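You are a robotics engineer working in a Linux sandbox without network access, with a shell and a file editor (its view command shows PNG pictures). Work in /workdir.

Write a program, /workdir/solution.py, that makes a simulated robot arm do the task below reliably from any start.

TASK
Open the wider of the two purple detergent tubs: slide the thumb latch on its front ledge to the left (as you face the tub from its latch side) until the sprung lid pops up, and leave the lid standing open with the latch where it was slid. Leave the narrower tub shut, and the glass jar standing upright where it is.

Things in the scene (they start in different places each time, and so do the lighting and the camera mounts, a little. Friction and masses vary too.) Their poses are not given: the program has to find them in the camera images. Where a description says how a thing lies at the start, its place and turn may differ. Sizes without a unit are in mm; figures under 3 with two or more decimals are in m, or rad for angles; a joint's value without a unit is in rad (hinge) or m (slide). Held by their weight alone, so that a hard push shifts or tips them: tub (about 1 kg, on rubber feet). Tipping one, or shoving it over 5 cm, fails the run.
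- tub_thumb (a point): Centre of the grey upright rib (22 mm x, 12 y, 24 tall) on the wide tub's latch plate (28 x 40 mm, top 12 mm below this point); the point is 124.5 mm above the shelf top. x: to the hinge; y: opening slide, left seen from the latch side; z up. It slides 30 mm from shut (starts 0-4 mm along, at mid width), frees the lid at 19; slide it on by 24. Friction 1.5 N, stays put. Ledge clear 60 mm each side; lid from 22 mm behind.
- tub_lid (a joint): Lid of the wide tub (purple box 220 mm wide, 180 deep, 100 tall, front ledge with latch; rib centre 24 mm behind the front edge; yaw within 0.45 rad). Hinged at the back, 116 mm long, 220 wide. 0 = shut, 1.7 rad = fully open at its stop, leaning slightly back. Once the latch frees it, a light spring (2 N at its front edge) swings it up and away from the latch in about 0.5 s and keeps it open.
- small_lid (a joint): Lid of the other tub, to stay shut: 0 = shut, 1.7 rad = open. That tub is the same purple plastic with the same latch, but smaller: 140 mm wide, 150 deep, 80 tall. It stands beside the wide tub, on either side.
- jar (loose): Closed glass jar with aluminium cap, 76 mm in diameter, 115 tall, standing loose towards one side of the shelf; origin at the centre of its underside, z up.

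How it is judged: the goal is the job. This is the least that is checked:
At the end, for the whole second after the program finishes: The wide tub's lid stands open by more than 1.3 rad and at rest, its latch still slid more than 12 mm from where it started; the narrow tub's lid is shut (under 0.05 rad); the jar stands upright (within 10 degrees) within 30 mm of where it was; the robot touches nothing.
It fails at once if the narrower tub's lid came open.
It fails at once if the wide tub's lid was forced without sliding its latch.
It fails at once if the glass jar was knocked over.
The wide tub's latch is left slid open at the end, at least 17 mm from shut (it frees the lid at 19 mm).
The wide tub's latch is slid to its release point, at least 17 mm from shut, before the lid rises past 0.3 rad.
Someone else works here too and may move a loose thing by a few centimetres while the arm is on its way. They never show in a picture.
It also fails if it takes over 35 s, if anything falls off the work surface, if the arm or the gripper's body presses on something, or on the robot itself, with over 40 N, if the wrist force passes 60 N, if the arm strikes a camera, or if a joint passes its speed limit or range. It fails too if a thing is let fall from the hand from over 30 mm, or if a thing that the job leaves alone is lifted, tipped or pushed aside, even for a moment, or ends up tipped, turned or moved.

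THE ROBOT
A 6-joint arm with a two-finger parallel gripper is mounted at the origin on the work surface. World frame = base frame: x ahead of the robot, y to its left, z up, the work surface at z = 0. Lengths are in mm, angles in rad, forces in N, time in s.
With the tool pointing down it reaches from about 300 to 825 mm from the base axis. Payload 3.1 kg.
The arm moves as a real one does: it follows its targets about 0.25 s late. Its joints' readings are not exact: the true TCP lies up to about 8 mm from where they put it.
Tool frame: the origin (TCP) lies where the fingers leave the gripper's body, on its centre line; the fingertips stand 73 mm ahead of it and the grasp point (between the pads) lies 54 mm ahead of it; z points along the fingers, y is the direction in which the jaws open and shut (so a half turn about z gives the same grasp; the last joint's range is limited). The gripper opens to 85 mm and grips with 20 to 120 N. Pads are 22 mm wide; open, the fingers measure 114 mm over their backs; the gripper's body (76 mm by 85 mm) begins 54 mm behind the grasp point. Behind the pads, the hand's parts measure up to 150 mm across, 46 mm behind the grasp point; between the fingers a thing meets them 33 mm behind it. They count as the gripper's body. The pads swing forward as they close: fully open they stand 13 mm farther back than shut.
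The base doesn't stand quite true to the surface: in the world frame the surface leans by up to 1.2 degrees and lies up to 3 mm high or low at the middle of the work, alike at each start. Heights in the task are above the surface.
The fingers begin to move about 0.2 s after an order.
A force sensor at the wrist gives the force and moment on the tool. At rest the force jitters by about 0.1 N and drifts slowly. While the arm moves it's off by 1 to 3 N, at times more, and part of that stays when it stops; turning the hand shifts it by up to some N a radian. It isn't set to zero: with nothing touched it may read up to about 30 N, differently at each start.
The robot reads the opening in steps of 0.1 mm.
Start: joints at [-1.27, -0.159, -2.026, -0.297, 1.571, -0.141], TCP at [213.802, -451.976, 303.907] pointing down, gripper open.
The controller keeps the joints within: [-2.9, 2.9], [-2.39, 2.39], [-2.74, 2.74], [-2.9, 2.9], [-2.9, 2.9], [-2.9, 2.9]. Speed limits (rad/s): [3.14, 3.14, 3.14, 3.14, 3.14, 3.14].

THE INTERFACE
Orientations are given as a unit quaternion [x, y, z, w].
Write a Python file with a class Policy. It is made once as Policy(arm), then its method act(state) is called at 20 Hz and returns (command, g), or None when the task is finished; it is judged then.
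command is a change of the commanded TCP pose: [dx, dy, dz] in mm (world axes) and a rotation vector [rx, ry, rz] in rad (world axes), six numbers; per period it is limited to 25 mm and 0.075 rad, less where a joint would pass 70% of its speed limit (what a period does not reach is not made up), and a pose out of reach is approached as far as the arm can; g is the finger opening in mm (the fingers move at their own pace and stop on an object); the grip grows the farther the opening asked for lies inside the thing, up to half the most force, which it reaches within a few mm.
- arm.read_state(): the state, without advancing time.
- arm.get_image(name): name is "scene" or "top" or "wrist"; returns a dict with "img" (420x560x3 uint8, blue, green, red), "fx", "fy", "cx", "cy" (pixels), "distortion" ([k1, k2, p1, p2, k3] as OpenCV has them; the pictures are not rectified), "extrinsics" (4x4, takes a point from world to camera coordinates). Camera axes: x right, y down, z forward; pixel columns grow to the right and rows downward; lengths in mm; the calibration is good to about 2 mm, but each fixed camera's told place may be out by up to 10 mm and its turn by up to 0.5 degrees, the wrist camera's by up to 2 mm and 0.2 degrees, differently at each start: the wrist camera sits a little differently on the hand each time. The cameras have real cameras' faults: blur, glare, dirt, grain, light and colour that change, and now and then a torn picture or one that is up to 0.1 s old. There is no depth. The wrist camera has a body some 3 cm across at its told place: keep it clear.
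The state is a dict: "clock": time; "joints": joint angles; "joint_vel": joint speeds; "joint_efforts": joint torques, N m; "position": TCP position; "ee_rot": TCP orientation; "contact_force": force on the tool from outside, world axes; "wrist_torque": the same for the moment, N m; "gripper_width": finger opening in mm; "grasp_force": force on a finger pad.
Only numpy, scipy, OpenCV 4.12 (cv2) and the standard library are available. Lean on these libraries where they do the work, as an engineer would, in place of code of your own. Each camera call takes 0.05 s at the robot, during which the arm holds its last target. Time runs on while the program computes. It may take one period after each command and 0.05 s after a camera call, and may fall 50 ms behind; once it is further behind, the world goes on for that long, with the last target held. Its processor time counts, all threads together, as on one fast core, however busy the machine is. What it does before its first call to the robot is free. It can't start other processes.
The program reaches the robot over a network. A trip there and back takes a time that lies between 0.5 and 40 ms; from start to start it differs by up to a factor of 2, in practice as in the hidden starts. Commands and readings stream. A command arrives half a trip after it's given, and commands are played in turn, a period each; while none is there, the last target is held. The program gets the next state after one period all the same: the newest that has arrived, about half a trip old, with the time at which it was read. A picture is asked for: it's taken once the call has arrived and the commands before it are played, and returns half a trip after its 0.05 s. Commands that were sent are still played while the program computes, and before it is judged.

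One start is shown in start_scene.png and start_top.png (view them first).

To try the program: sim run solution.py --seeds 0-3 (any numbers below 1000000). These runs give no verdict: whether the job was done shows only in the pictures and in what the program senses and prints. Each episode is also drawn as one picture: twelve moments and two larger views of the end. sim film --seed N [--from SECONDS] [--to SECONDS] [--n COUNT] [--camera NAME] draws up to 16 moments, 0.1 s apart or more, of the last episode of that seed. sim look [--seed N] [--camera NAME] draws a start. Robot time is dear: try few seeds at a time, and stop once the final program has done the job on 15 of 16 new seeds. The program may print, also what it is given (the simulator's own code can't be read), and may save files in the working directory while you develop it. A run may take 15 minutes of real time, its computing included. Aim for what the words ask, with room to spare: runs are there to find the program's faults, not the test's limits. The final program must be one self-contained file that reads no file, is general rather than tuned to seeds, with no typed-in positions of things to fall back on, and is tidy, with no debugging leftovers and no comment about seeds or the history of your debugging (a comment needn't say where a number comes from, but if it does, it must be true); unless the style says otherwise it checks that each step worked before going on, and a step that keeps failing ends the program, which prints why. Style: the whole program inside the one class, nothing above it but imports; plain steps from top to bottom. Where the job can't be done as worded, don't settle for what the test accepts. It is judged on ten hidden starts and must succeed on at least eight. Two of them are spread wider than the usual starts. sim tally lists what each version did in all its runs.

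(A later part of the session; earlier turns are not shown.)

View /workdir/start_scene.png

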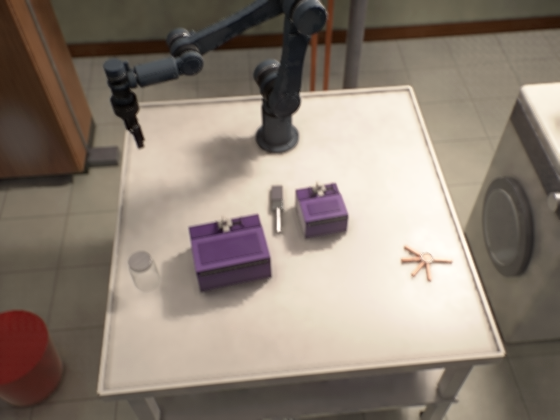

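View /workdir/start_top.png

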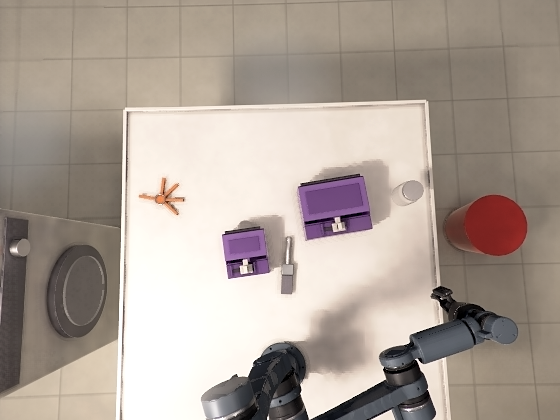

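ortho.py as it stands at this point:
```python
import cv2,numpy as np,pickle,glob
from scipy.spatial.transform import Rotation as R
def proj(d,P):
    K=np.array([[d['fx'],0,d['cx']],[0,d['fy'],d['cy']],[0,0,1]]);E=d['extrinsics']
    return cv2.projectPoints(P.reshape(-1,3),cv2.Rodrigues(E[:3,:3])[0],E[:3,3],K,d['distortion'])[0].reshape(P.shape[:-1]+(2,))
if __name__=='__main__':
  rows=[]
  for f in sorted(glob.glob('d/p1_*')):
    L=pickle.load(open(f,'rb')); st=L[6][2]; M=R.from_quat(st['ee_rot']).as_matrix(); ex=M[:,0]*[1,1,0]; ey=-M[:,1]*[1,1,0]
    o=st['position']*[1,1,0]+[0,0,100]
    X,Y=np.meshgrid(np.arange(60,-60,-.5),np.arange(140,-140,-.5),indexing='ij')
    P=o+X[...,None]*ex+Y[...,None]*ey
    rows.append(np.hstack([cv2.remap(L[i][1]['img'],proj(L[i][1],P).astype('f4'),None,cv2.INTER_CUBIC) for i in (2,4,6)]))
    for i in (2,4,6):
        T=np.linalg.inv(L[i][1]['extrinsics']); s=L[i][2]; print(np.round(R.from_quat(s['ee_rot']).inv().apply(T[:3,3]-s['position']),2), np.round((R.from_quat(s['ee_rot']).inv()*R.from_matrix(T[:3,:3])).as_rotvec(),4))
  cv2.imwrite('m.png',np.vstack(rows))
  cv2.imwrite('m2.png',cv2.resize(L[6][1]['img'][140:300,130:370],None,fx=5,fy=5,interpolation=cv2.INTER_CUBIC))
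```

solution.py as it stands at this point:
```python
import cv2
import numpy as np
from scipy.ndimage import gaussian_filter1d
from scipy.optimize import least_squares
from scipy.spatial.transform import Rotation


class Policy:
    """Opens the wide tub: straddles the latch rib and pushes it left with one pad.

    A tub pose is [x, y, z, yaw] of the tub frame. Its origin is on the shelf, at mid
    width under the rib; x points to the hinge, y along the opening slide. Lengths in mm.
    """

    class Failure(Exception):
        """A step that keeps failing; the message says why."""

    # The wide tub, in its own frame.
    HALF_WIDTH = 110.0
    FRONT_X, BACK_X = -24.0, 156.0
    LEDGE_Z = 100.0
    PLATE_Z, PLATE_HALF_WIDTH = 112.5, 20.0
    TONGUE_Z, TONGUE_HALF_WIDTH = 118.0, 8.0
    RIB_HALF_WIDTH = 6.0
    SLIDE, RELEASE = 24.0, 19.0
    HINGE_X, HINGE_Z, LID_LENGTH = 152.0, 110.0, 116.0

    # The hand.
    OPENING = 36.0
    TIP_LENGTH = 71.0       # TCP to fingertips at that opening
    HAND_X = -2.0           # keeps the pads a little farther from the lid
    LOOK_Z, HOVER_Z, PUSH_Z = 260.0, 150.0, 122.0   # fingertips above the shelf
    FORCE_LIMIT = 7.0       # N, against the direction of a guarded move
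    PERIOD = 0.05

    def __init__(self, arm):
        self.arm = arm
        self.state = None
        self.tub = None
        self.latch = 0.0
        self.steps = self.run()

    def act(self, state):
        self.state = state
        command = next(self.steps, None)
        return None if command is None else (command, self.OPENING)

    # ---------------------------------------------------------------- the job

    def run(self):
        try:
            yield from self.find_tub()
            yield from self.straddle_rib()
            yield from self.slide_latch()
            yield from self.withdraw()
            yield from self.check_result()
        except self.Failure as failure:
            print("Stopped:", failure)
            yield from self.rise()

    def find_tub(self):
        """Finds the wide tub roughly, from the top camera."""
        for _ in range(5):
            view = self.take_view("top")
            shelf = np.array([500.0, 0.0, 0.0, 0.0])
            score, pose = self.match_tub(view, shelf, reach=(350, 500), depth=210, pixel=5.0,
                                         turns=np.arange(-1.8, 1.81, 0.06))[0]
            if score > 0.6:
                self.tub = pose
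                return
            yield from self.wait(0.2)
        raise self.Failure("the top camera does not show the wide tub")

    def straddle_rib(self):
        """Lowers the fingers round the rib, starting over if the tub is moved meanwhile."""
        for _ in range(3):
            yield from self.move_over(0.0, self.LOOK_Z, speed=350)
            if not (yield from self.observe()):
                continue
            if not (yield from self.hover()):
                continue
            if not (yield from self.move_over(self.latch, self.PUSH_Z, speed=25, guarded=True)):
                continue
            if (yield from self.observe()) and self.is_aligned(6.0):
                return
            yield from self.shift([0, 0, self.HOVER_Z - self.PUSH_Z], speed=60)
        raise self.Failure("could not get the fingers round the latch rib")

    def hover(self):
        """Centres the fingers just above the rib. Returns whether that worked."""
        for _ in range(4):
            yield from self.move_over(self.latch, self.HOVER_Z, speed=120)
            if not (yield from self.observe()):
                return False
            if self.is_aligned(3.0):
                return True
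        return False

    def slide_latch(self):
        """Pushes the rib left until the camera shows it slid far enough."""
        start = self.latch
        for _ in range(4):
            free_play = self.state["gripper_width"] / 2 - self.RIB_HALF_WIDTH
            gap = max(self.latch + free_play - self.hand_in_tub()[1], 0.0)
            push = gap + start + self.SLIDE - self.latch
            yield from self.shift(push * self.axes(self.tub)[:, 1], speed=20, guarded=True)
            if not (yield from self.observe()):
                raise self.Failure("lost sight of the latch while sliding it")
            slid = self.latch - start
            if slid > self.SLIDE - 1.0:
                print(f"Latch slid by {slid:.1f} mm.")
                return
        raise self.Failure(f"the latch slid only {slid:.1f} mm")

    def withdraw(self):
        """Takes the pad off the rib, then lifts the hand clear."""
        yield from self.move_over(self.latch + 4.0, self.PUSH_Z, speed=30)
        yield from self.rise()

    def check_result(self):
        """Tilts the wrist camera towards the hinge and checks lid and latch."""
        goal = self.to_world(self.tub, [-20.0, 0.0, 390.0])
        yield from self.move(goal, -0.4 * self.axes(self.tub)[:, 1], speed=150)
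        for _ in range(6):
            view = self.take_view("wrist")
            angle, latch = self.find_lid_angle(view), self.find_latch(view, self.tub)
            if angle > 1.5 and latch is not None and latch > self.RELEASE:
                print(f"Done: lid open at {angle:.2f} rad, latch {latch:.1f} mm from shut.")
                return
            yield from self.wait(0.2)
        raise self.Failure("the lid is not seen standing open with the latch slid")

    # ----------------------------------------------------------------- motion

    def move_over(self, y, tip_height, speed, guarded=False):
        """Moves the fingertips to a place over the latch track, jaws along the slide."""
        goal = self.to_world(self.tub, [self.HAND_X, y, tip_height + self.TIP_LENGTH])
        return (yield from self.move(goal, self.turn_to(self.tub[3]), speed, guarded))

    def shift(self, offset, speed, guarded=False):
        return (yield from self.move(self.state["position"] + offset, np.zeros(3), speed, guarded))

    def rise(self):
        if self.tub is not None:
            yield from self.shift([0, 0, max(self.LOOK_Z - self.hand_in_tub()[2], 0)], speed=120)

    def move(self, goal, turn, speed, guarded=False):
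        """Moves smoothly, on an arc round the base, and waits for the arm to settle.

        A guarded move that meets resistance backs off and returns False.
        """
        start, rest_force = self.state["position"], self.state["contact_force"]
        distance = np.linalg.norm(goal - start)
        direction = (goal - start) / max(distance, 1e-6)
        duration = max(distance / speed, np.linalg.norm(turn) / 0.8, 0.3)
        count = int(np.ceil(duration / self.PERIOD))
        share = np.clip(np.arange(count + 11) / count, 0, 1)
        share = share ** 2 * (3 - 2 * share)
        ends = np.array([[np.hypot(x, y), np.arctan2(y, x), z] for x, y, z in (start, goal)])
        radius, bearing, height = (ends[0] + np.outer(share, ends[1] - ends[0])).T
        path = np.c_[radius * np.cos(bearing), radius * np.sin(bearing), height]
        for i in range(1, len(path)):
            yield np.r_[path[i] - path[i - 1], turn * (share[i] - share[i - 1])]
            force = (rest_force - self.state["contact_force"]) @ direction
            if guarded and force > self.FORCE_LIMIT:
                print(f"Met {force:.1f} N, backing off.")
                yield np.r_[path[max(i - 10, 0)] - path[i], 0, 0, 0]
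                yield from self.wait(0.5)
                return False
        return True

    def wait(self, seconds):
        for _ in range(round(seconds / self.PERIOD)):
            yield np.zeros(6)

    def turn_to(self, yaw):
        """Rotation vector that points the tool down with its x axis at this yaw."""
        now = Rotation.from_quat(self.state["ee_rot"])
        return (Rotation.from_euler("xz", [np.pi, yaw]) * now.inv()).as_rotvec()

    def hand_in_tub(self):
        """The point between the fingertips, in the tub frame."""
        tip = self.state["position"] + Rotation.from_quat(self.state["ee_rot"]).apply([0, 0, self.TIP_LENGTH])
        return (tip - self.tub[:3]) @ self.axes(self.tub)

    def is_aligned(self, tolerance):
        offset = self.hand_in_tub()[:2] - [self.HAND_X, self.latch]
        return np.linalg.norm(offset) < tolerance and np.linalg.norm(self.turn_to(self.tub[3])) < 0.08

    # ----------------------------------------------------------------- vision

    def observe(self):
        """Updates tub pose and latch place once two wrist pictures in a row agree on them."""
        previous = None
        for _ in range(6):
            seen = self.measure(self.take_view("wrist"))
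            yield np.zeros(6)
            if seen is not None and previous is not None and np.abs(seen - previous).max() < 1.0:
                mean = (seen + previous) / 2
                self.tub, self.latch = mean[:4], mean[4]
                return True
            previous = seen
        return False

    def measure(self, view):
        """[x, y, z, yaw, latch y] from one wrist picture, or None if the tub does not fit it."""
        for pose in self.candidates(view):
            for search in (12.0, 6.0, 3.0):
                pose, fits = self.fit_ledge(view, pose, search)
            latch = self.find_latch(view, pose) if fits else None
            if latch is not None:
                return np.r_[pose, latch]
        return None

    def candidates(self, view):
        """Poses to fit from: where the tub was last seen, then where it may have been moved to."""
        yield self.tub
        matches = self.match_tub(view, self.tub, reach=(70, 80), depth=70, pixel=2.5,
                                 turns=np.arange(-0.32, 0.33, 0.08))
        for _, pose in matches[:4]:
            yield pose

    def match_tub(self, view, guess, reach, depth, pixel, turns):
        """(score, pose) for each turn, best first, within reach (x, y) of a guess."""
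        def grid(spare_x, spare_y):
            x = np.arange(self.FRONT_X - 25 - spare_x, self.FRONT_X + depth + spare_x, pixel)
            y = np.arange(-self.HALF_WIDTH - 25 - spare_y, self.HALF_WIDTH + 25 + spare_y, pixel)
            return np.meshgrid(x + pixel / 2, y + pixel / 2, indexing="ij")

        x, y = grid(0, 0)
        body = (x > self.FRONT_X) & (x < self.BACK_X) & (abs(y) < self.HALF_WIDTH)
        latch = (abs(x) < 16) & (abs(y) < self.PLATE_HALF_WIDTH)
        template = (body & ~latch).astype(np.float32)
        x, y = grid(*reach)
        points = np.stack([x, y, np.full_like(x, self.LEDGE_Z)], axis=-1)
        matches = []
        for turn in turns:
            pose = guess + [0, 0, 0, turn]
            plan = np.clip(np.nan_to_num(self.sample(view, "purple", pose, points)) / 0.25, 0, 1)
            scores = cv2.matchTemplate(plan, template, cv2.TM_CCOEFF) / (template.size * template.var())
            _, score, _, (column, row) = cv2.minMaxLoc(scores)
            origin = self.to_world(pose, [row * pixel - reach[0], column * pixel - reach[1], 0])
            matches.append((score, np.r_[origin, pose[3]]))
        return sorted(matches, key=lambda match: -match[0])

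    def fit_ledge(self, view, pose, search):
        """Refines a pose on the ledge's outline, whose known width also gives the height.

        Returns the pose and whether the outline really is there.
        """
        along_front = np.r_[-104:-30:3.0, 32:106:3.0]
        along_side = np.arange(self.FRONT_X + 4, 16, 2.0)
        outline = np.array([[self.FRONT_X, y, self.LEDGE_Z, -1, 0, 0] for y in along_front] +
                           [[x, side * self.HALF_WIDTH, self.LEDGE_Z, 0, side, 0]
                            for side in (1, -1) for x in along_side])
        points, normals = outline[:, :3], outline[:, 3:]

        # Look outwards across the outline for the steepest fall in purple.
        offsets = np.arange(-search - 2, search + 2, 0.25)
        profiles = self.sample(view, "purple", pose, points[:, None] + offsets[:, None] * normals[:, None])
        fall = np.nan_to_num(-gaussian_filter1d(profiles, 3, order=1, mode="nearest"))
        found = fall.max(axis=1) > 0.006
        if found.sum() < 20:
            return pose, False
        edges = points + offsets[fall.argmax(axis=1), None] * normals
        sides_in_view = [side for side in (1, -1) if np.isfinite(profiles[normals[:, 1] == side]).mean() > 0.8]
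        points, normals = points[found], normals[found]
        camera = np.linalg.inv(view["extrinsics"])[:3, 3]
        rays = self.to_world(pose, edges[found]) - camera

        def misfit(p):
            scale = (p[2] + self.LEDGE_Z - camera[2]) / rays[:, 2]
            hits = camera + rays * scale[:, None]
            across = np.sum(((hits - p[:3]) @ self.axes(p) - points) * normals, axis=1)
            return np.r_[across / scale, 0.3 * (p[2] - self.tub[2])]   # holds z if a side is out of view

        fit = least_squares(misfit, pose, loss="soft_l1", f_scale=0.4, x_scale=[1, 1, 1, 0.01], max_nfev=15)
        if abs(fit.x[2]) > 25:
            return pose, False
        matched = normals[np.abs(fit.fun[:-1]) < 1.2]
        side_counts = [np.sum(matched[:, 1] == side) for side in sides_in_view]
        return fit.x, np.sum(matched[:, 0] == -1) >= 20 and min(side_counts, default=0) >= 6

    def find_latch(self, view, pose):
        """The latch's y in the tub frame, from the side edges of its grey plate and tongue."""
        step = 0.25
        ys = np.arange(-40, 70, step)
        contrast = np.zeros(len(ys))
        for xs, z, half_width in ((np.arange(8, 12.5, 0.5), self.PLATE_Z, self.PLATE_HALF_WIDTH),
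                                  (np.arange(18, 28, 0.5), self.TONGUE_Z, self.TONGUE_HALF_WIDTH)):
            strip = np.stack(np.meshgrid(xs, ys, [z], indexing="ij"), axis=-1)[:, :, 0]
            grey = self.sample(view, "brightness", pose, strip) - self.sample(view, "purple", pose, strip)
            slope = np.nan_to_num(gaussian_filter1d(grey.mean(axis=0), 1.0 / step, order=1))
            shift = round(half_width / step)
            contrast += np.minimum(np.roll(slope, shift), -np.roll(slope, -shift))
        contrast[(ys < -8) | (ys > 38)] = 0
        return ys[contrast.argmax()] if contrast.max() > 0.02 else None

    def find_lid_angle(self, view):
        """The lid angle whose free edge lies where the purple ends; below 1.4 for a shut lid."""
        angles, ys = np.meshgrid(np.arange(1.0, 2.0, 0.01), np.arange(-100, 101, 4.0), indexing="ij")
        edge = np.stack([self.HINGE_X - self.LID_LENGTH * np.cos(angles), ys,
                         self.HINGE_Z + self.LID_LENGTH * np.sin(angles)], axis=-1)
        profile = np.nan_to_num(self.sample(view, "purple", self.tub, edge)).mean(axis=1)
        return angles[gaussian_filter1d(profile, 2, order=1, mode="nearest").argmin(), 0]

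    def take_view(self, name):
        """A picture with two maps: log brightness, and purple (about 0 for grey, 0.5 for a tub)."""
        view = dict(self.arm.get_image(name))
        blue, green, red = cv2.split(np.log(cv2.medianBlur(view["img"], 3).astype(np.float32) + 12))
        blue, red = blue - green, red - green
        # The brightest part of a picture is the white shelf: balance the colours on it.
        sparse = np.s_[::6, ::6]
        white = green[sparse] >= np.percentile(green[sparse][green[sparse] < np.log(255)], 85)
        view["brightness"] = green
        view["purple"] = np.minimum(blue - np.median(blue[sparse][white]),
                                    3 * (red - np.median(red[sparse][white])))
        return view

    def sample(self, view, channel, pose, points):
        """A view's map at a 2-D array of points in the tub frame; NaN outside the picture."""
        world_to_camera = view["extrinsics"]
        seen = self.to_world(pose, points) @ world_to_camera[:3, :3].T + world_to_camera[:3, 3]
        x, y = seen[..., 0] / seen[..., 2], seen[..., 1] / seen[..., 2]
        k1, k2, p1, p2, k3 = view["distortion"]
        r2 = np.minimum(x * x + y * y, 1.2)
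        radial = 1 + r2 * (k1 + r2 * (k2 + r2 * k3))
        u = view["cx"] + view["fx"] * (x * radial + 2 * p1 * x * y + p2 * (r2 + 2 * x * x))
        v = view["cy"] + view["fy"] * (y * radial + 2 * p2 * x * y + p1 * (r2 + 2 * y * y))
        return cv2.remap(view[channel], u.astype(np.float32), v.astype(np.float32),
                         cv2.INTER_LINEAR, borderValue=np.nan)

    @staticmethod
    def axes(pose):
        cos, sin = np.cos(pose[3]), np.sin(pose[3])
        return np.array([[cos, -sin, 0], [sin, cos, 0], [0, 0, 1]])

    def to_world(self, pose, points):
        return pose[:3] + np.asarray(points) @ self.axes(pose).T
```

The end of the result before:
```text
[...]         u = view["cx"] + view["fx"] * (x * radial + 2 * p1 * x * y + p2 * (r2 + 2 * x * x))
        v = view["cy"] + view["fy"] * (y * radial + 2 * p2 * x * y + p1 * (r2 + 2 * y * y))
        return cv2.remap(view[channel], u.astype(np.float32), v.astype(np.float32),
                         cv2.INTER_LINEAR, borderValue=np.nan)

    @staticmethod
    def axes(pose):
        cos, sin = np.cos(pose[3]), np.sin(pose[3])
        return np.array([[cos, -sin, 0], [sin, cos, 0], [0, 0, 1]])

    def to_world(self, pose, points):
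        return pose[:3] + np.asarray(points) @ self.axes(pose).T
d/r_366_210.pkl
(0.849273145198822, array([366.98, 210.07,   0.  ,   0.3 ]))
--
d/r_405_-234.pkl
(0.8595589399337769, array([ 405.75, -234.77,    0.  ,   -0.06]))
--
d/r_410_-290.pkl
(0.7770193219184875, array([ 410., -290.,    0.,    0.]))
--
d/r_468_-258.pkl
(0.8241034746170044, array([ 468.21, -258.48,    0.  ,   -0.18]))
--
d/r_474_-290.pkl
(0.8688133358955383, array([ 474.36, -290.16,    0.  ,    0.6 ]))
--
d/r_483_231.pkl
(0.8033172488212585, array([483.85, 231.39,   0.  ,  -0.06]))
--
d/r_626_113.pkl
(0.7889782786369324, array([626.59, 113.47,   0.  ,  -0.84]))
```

```bash
cd /workdir; sed -i 's/reach=(350, 500)/reach=(480, 480)/; s/if score > 0.6:/if score > 0.5:/' solution.py
for s in $(seq 20 39); do sim look --seed $s --camera top; done | awk '{print $2}' > looks.txt
python3 - <<'E'
import cv2,numpy as np,pickle
from solution import Policy
from ortho import proj
d=pickle.load(open('d/p0.pkl','rb'))[1]['top']
class A:
    def get_image(s,n): return d
p=Policy(A()); I=[]
for f in open('looks.txt').read().split():
    d['img']=im=cv2.imread(f); sc,pose=p.match_tub(p.take_view(''),np.array([500.,0,0,0]),(480,480),210,5.,np.arange(-1.8,1.81,.06))[0]
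    q=proj(d,p.to_world(pose,np.array([[-24,110,100],[156,110,100],[156,-110,100],[-24,-110,100.]])))
    cv2.polylines(im,[np.int32(q)],False,(0,255,0)); im=im[80:370,100:460].copy(); cv2.putText(im,'%.2f %.2f'%(sc,pose[3]),(5,20),0,.6,(0,0,255),2); I.append(im)
cv2.imwrite('m.png',np.vstack([np.hstack(I[i:i+5]) for i in range(0,20,5)]))
E
```

View /workdir/m.png

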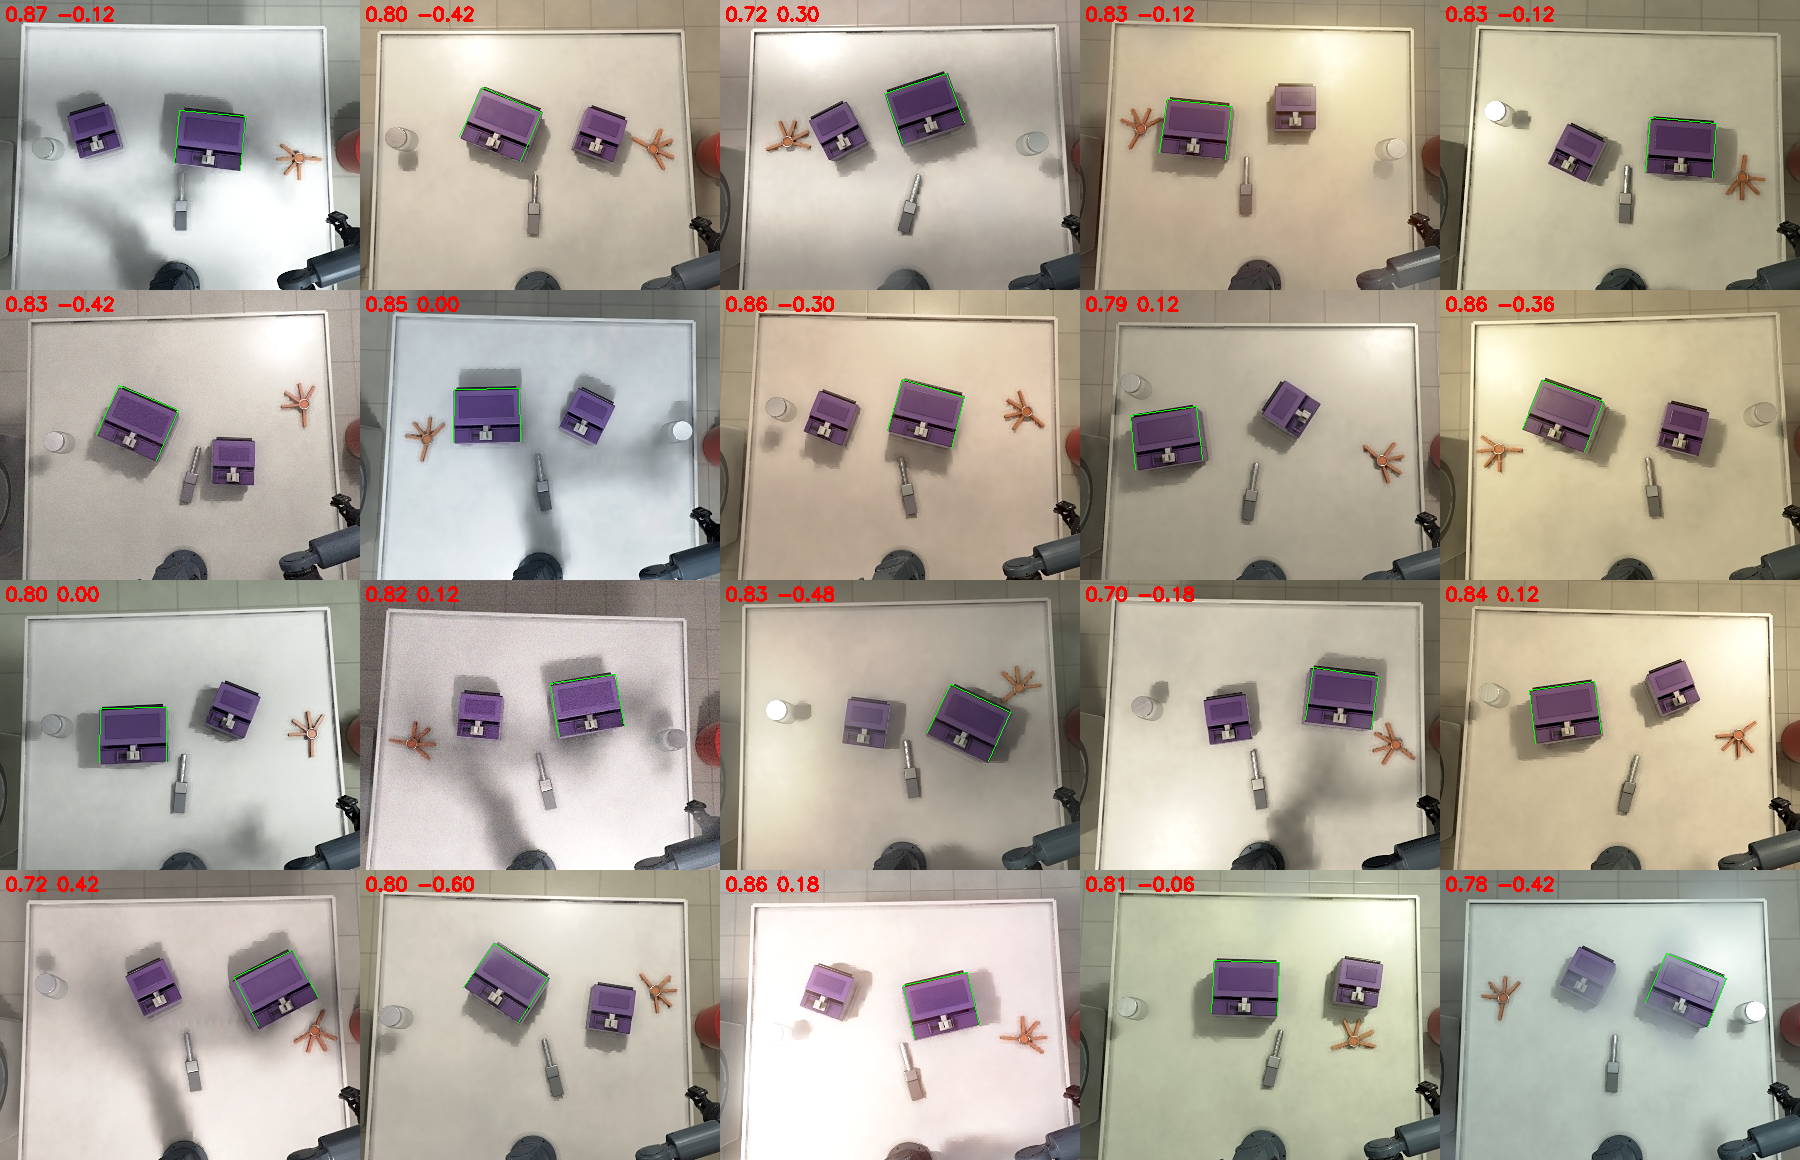

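```bash
cd /workdir; cat > t3.py <<'E'
import cv2,numpy as np,pickle
from ortho import proj
np.set_printoptions(precision=2,suppress=True,linewidth=200)
d=pickle.load(open('d/p0.pkl','rb'))[1]['top']
class A:
    def get_image(s,n): return d
for c in ('0.25','0.15','0.1'):
    g={}; exec(open('solution.py').read().replace('/ 0.25, 0, 1','/ %s, 0, 1'%c),g); p=g['Policy'](A()); o=[]
    M=lambda v:p.match_tub(v,np.array([500.,0,0,0]),(480,480),210,5.,np.arange(-1.8,1.81,.06))[0]
    for f in open('looks.txt').read().split():
        d['img']=cv2.imread(f); v=p.take_view(''); sc,pose=M(v)
        q=proj(d,p.to_world(pose,np.array([[-50,135,100],[180,135,100],[180,-135,100],[-50,-135,100.]])))
        m=np.zeros((420,560),'u1'); cv2.fillPoly(m,[np.int32(q)],1)
        v['purple'][m>0]*=0.3; s2,p2=M(v); v['purple'][m>0]=0
        o.append((sc,M(v)[0],s2,np.linalg.norm((p2-pose)[:2])<30,pose[3]))
    print(c);print(np.array(o).T)
E
python3 t3.py
```

```text
0.25
[[ 0.87  0.8   0.72  0.83  0.83  0.83  0.85  0.86  0.79  0.86  0.8   0.82  0.83  0.7   0.84  0.72  0.8   0.86  0.81  0.78]
 [ 0.55  0.53  0.54  0.33  0.52  0.51  0.53  0.52  0.52  0.53  0.54  0.54  0.47  0.53  0.5   0.55  0.53  0.4   0.51  0.39]
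 [ 0.55  0.53  0.54  0.49  0.56  0.51  0.54  0.52  0.52  0.53  0.54  0.54  0.47  0.53  0.5   0.55  0.53  0.47  0.54  0.39]
 [ 0.    0.    0.    1.    1.    0.    1.    0.    0.    0.    0.    0.    1.    0.    0.    0.    0.    1.    1.    0.  ]
 [-0.12 -0.42  0.3  -0.12 -0.12 -0.42  0.   -0.3   0.12 -0.36  0.    0.12 -0.48 -0.18  0.12  0.42 -0.6   0.18 -0.06 -0.42]]
0.15
[[ 0.83  0.74  0.65  0.76  0.76  0.78  0.81  0.8   0.72  0.83  0.73  0.76  0.79  0.62  0.78  0.65  0.74  0.81  0.75  0.82]
 [ 0.59  0.56  0.57  0.42  0.54  0.53  0.56  0.54  0.55  0.56  0.57  0.57  0.53  0.56  0.54  0.59  0.56  0.47  0.53  0.47]
 [ 0.84  0.66  0.75  0.79  0.84  0.8   0.85  0.77  0.74  0.62  0.78  0.77  0.78  0.71  0.77  0.68  0.62  0.76  0.82  0.47]
 [ 1.    1.    1.    1.    1.    1.    1.    1.    1.    1.    1.    1.    1.    1.    1.    1.    1.    1.    1.    0.  ]
 [-0.12 -0.42  0.24 -0.12 -0.12 -0.42  0.   -0.3   0.12 -0.36  0.    0.12 -0.48 -0.18  0.12  0.42 -0.6   0.18 -0.06 -0.42]]
0.1
[[ 0.79  0.69  0.59  0.68  0.71  0.72  0.77  0.74  0.67  0.8   0.68  0.69  0.75  0.62  0.73  0.61  0.69  0.76  0.7   0.78]
 [ 0.6   0.58  0.59  0.45  0.56  0.55  0.58  0.55  0.56  0.58  0.59  0.59  0.56  0.58  0.55  0.61  0.57  0.5   0.54  0.52]
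 [ 0.89  0.81  0.71  0.85  0.85  0.86  0.87  0.87  0.82  0.83  0.82  0.84  0.85  0.7   0.86  0.74  0.8   0.87  0.83  0.65]
 [ 1.    1.    0.    1.    1.    1.    1.    1.    1.    1.    1.    1.    1.    0.    1.    1.    1.    1.    1.    1.  ]
 [-0.12 -0.36 -1.26 -0.12 -0.12 -0.42 -0.06 -0.24  0.18 -0.36 -0.06  0.12 -0.54  1.44  0.12  0.42 -0.6   0.18  0.   -0.42]]
```

```bash
cd /workdir; cat > t4.py <<'E'
import cv2,numpy as np,pickle
from ortho import proj
np.set_printoptions(precision=2,suppress=True,linewidth=200)
d=pickle.load(open('d/p0.pkl','rb'))[1]['top']
class A:
    def get_image(s,n): return d
for c,w in (('0.25',1),('0.25',3),('0.2',3),('0.2',5)):
    g={}; exec(open('solution.py').read().replace('/ 0.25, 0, 1','/ %s, 0, 1'%c).replace('(body & ~latch).astype(np.float32)','np.float32(body - %d.0 * latch)'%w).replace('(template.size * template.var())','np.sum((template - template.mean()) * (template > 0))'),g); p=g['Policy'](A()); o=[]
    M=lambda v:p.match_tub(v,np.array([500.,0,0,0]),(480,480),210,5.,np.arange(-1.8,1.81,.06))
    for f in open('looks.txt').read().split():
        d['img']=cv2.imread(f); v=p.take_view(''); ms=M(v); sc,pose=ms[0]
        alias=max(s for s,q in ms if abs(q[3]-pose[3])>.8)
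        q=proj(d,p.to_world(pose,np.array([[-50,135,100],[180,135,100],[180,-135,100],[-50,-135,100.]])))
        m=np.zeros((420,560),'u1'); cv2.fillPoly(m,[np.int32(q)],1)
        v['purple'][m>0]=0
        o.append((sc,sc-alias,sc-M(v)[0][0],pose[3]))
    print(c,w);print(np.array(o).T)
E
python3 t4.py
```

```text
0.25 1
[[ 0.87  0.8   0.72  0.83  0.83  0.83  0.85  0.86  0.79  0.86  0.8   0.82  0.83  0.7   0.84  0.72  0.8   0.86  0.81  0.78]
 [ 0.31  0.24  0.15  0.32  0.27  0.28  0.28  0.32  0.24  0.34  0.23  0.28  0.27  0.13  0.31  0.15  0.26  0.31  0.23  0.32]
 [ 0.32  0.27  0.18  0.5   0.3   0.33  0.33  0.34  0.27  0.33  0.25  0.29  0.36  0.17  0.34  0.16  0.26  0.45  0.3   0.39]
 [-0.12 -0.42  0.3  -0.12 -0.12 -0.42  0.   -0.3   0.12 -0.36  0.    0.12 -0.48 -0.18  0.12  0.42 -0.6   0.18 -0.06 -0.42]]
0.25 3
[[ 0.87  0.81  0.74  0.83  0.82  0.82  0.85  0.85  0.8   0.85  0.8   0.83  0.85  0.73  0.84  0.74  0.8   0.86  0.79  0.77]
 [ 0.35  0.29  0.22  0.39  0.33  0.33  0.33  0.38  0.3   0.36  0.28  0.32  0.39  0.22  0.35  0.21  0.29  0.42  0.3   0.37]
 [ 0.35  0.29  0.22  0.5   0.32  0.33  0.33  0.35  0.3   0.35  0.28  0.32  0.38  0.22  0.35  0.21  0.29  0.46  0.3   0.39]
 [-0.18 -0.42  0.3  -0.12 -0.12 -0.42  0.   -0.3   0.12 -0.36  0.    0.12 -0.48 -0.18  0.12  0.42 -0.6   0.18 -0.06 -0.42]]
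0.2 3
[[ 0.85  0.78  0.71  0.81  0.8   0.79  0.83  0.83  0.76  0.85  0.78  0.81  0.83  0.7   0.81  0.71  0.78  0.84  0.76  0.82]
 [ 0.33  0.26  0.18  0.36  0.3   0.29  0.3   0.36  0.26  0.35  0.24  0.29  0.35  0.18  0.32  0.17  0.27  0.4   0.27  0.4 ]
 [ 0.32  0.26  0.18  0.43  0.29  0.29  0.3   0.32  0.26  0.34  0.24  0.29  0.33  0.18  0.32  0.17  0.27  0.42  0.27  0.4 ]
 [-0.12 -0.42  0.3  -0.12 -0.12 -0.42  0.   -0.24  0.12 -0.36  0.    0.12 -0.48 -0.18  0.12  0.42 -0.6   0.18 -0.06 -0.42]]
0.2 5
[[ 0.85  0.79  0.73  0.82  0.8   0.78  0.83  0.84  0.77  0.84  0.78  0.82  0.85  0.72  0.81  0.73  0.8   0.84  0.74  0.81]
 [ 0.34  0.29  0.21  0.35  0.32  0.28  0.3   0.36  0.28  0.36  0.25  0.32  0.36  0.22  0.33  0.21  0.3   0.39  0.25  0.37]
 [ 0.34  0.29  0.21  0.44  0.31  0.28  0.3   0.34  0.28  0.35  0.25  0.32  0.35  0.22  0.33  0.21  0.3   0.42  0.25  0.39]
 [-0.18 -0.42  0.36 -0.12 -0.12 -0.48  0.   -0.24  0.12 -0.36  0.    0.12 -0.48 -0.18  0.12  0.42 -0.66  0.18 -0.06 -0.42]]
```

```bash
cd /workdir; python3 - <<'E'
s=open('solution.py').read()
s=s.replace('        template = (body & ~latch).astype(np.float32)\n','        template = np.float32(body - 3.0 * latch)   # the grey latch tells which side is the front\n        full_score = np.sum((template - template.mean())[template > 0])\n')
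s=s.replace('(template.size * template.var())','full_score').replace('/ 0.25, 0, 1','/ 0.22, 0, 1')
open('solution.py','w').write(s)
E
cat > t5.py <<'E'
import pickle,glob,numpy as np
from solution import Policy
np.set_printoptions(precision=1,suppress=True)
class A:
    def get_image(s,n): return s.d
rng=np.random.default_rng(0); res={}
for f in sorted(glob.glob('d/r_*')):
    V,T=pickle.load(open(f,'rb')); a=A(); p=Policy(a)
    for n,d,st,tub in V[1:7:2]:
        a.d=d; p.tub=tub; v=p.take_view(n); ref=p.measure(v)
        for k in range(15):
            t=rng.uniform(0,7); r=rng.uniform(5,55); p.tub=ref[:4]+[r*np.cos(t),r*np.sin(t),0,rng.uniform(-.2,.2)]
            m=p.measure(v); key='none' if m is None else 'ok' if np.abs(m-ref).max()<1.5 else 'wrong'
            if key!='ok': print(f,round(st['position'][2]),key,None if m is None else m-ref)
            res[key]=res.get(key,0)+1
print(res)
E
python3 t5.py
```

```text
d/r_483_231.pkl 189 wrong [-5.4  0.4  0.1  0.1 -1.8]
{'ok': 314, 'wrong': 1}
```

```bash
cd /workdir; sim run solution.py --seeds 100-107
```

```text
seed 100: ran (15.26 s, 0.12 s of it while the program computed)
  peaks (forces smoothed over 0.04 s; joint_speed as a share of its limit): {'wrist_N': 4.32, 'joint_speed': 0.32}
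  printed:
    Latch slid by 23.9 mm.
    Done: lid open at 1.70 rad, latch 26.8 mm from shut.
seed 101: ran (15.17 s, 0.12 s of it while the program computed)
  peaks (forces smoothed over 0.04 s; joint_speed as a share of its limit): {'wrist_N': 4.15, 'joint_speed': 0.28}
  printed:
    Latch slid by 23.8 mm.
    Done: lid open at 1.72 rad, latch 26.2 mm from shut.
seed 102: ran (17.43 s, 0.12 s of it while the program computed)
  peaks (forces smoothed over 0.04 s; joint_speed as a share of its limit): {'wrist_N': 4.05, 'joint_speed': 0.34}; upsets: ['tub was moved 26 mm at 3.5 s']
  printed:
    Latch slid by 23.8 mm.
    Done: lid open at 1.72 rad, latch 23.8 mm from shut.
seed 103: ran (14.12 s, 0.13 s of it while the program computed)
  peaks (forces smoothed over 0.04 s; joint_speed as a share of its limit): {'wrist_N': 3.69, 'joint_speed': 0.24}; upsets: ['tub was moved 18 mm at 2.5 s']
  printed:
    Latch slid by 23.2 mm.
    Done: lid open at 1.72 rad, latch 23.2 mm from shut.
seed 104: ran (14.27 s, 0.12 s of it while the program computed)
  peaks (forces smoothed over 0.04 s; joint_speed as a share of its limit): {'wrist_N': 4.08, 'joint_speed': 0.33}
  printed:
    Latch slid by 23.2 mm.
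    Done: lid open at 1.70 rad, latch 24.0 mm from shut.
seed 105: ran (16.42 s, 0.11 s of it while the program computed)
  peaks (forces smoothed over 0.04 s; joint_speed as a share of its limit): {'wrist_N': 3.66, 'joint_speed': 0.35}; upsets: ['tub was moved 29 mm at 3.8 s']
  printed:
    Latch slid by 24.0 mm.
    Done: lid open at 1.71 rad, latch 26.8 mm from shut.
seed 106: ran (14.02 s, 0.1 s of it while the program computed)
  peaks (forces smoothed over 0.04 s; joint_speed as a share of its limit): {'wrist_N': 3.55, 'joint_speed': 0.24}
  printed:
    Latch slid by 23.2 mm.
    Done: lid open at 1.72 rad, latch 26.0 mm from shut.
seed 107: ran (15.17 s, 0.1 s of it while the program computed)
  peaks (forces smoothed over 0.04 s; joint_speed as a share of its limit): {'wrist_N': 3.95, 'joint_speed': 0.33}
  printed:
    Latch slid by 24.1 mm.
    Done: lid open at 1.71 rad, latch 27.8 mm from shut.
seed 100 drawn, picture: /workdir/pics/film_22_100.png
seed 101 drawn, picture: /workdir/pics/film_22_101.png
seed 102 drawn, picture: /workdir/pics/film_22_102.png
seed 103 drawn, picture: /workdir/pics/film_22_103.png
seed 104 drawn, picture: /workdir/pics/film_22_104.png
seed 105 drawn, picture: /workdir/pics/film_22_105.png
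seed 106 drawn, picture: /workdir/pics/film_22_106.png
seed 107 drawn, picture: /workdir/pics/film_22_107.png
8 run
```

```bash
cd /workdir; sim run solution.py --seeds 108-115; python3 - <<'E'
import cv2,glob,numpy as np
I=[]
for s in range(100,116):
    im=cv2.imread(sorted(glob.glob(f'pics/film_*_{s}.png'))[-1])
    t=np.hstack([cv2.resize(im[:225,:300],(300,225)),im[450:675,900:],cv2.resize(im[675:,:600],(300,225),interpolation=cv2.INTER_AREA)])
    cv2.putText(t,str(s),(5,215),0,.7,(0,255,255),2); I.append(t)
cv2.imwrite('m.png',np.vstack([np.hstack(I[i:i+2]) for i in range(0,16,2)]))
E
sim tally
```

View /workdir/m.png

```text
seed 108: ran (15.01 s, 0.12 s of it while the program computed)
  peaks (forces smoothed over 0.04 s; joint_speed as a share of its limit): {'wrist_N': 3.47, 'joint_speed': 0.3}; upsets: ['tub was moved 27 mm at 3.4 s']
  printed:
    Latch slid by 23.8 mm.
    Done: lid open at 1.72 rad, latch 26.2 mm from shut.
seed 109: ran (14.29 s, 0.12 s of it while the program computed)
  peaks (forces smoothed over 0.04 s; joint_speed as a share of its limit): {'wrist_N': 4.04, 'joint_speed': 0.29}
  printed:
    Latch slid by 24.0 mm.
    Done: lid open at 1.71 rad, latch 24.5 mm from shut.
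seed 110: ran (13.82 s, 0.17 s of it while the program computed)
  peaks (forces smoothed over 0.04 s; joint_speed as a share of its limit): {'wrist_N': 3.74, 'joint_speed': 0.27}
  printed:
    Latch slid by 23.1 mm.
    Done: lid open at 1.72 rad, latch 27.5 mm from shut.
seed 111: ran (14.89 s, 0.11 s of it while the program computed)
  peaks (forces smoothed over 0.04 s; joint_speed as a share of its limit): {'wrist_N': 4.26, 'joint_speed': 0.32}
  printed:
    Latch slid by 23.9 mm.
    Done: lid open at 1.71 rad, latch 25.2 mm from shut.
seed 112: ran (15.27 s, 0.12 s of it while the program computed)
  peaks (forces smoothed over 0.04 s; joint_speed as a share of its limit): {'wrist_N': 3.38, 'joint_speed': 0.32}
  printed:
    Latch slid by 23.8 mm.
    Done: lid open at 1.71 rad, latch 24.8 mm from shut.
seed 113: ran (14.65 s, 0.11 s of it while the program computed)
  peaks (forces smoothed over 0.04 s; joint_speed as a share of its limit): {'wrist_N': 3.59, 'joint_speed': 0.33}
  printed:
    Latch slid by 23.9 mm.
    Done: lid open at 1.72 rad, latch 24.8 mm from shut.
seed 114: ran (14.75 s, 0.1 s of it while the program computed)
  peaks (forces smoothed over 0.04 s; joint_speed as a share of its limit): {'wrist_N': 3.47, 'joint_speed': 0.27}
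  printed:
    Latch slid by 24.5 mm.
    Done: lid open at 1.72 rad, latch 29.2 mm from shut.
seed 115: ran (14.99 s, 0.11 s of it while the program computed)
  peaks (forces smoothed over 0.04 s; joint_speed as a share of its limit): {'wrist_N': 4.23, 'joint_speed': 0.3}
  printed:
    Latch slid by 24.1 mm.
    Done: lid open at 1.67 rad, latch 27.2 mm from shut.
seed 108 drawn, picture: /workdir/pics/film_30_108.png
seed 109 drawn, picture: /workdir/pics/film_30_109.png
seed 110 drawn, picture: /workdir/pics/film_30_110.png
seed 111 drawn, picture: /workdir/pics/film_30_111.png
seed 112 drawn, picture: /workdir/pics/film_30_112.png
seed 113 drawn, picture: /workdir/pics/film_30_113.png
seed 114 drawn, picture: /workdir/pics/film_30_114.png
seed 115 drawn, picture: /workdir/pics/film_30_115.png
8 run
version 1, p0.py: 1 runs, on seeds 1; peak wrist force 0 N, highest fall 0 mm, largest shift of a thing to be left alone 0 mm
version 2, p1.py: 4 runs, on seeds 1-4; peak wrist force 2 N, highest fall 0 mm, largest shift of a thing to be left alone 0 mm
version 3, dbg.py: 3 runs, on seeds 1-3; peak wrist force 4 N, highest fall 0 mm, largest shift of a thing to be left alone 0 mm
version 4, dbg.py: 6 runs, on seeds 2-7; peak wrist force 4 N, highest fall 0 mm, largest shift of a thing to be left alone 0 mm
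version 5, solution.py as it stands: 16 runs, on seeds 100-115; peak wrist force 4 N, highest fall 0 mm, largest shift of a thing to be left alone 0 mm
```

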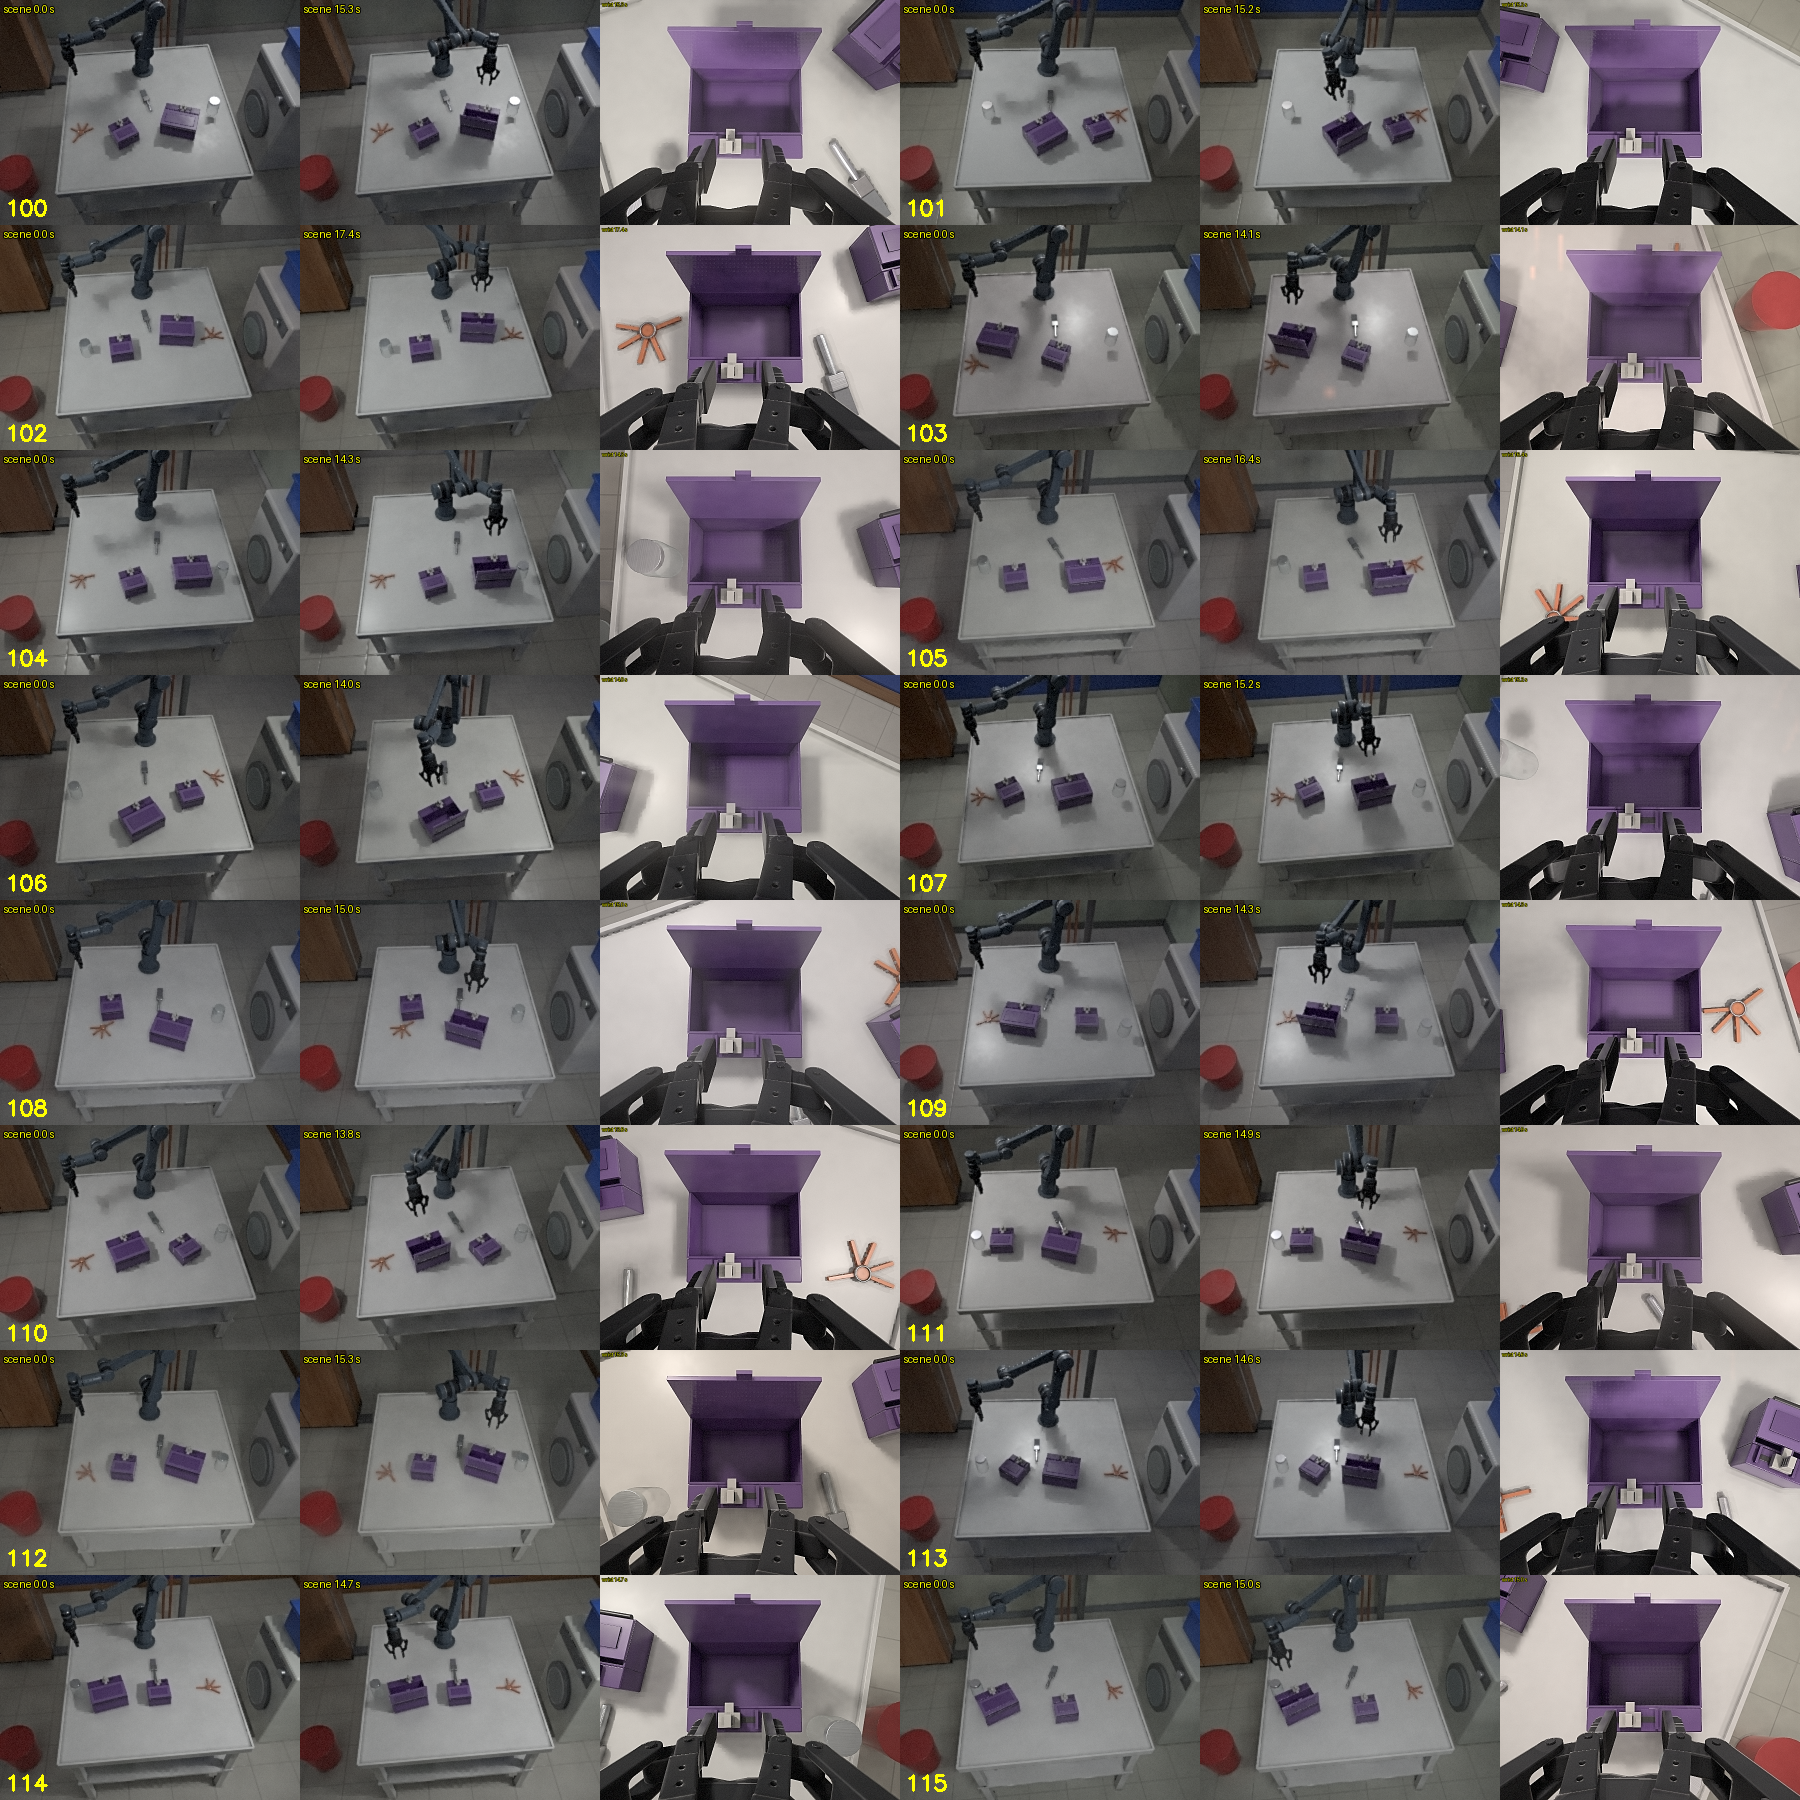

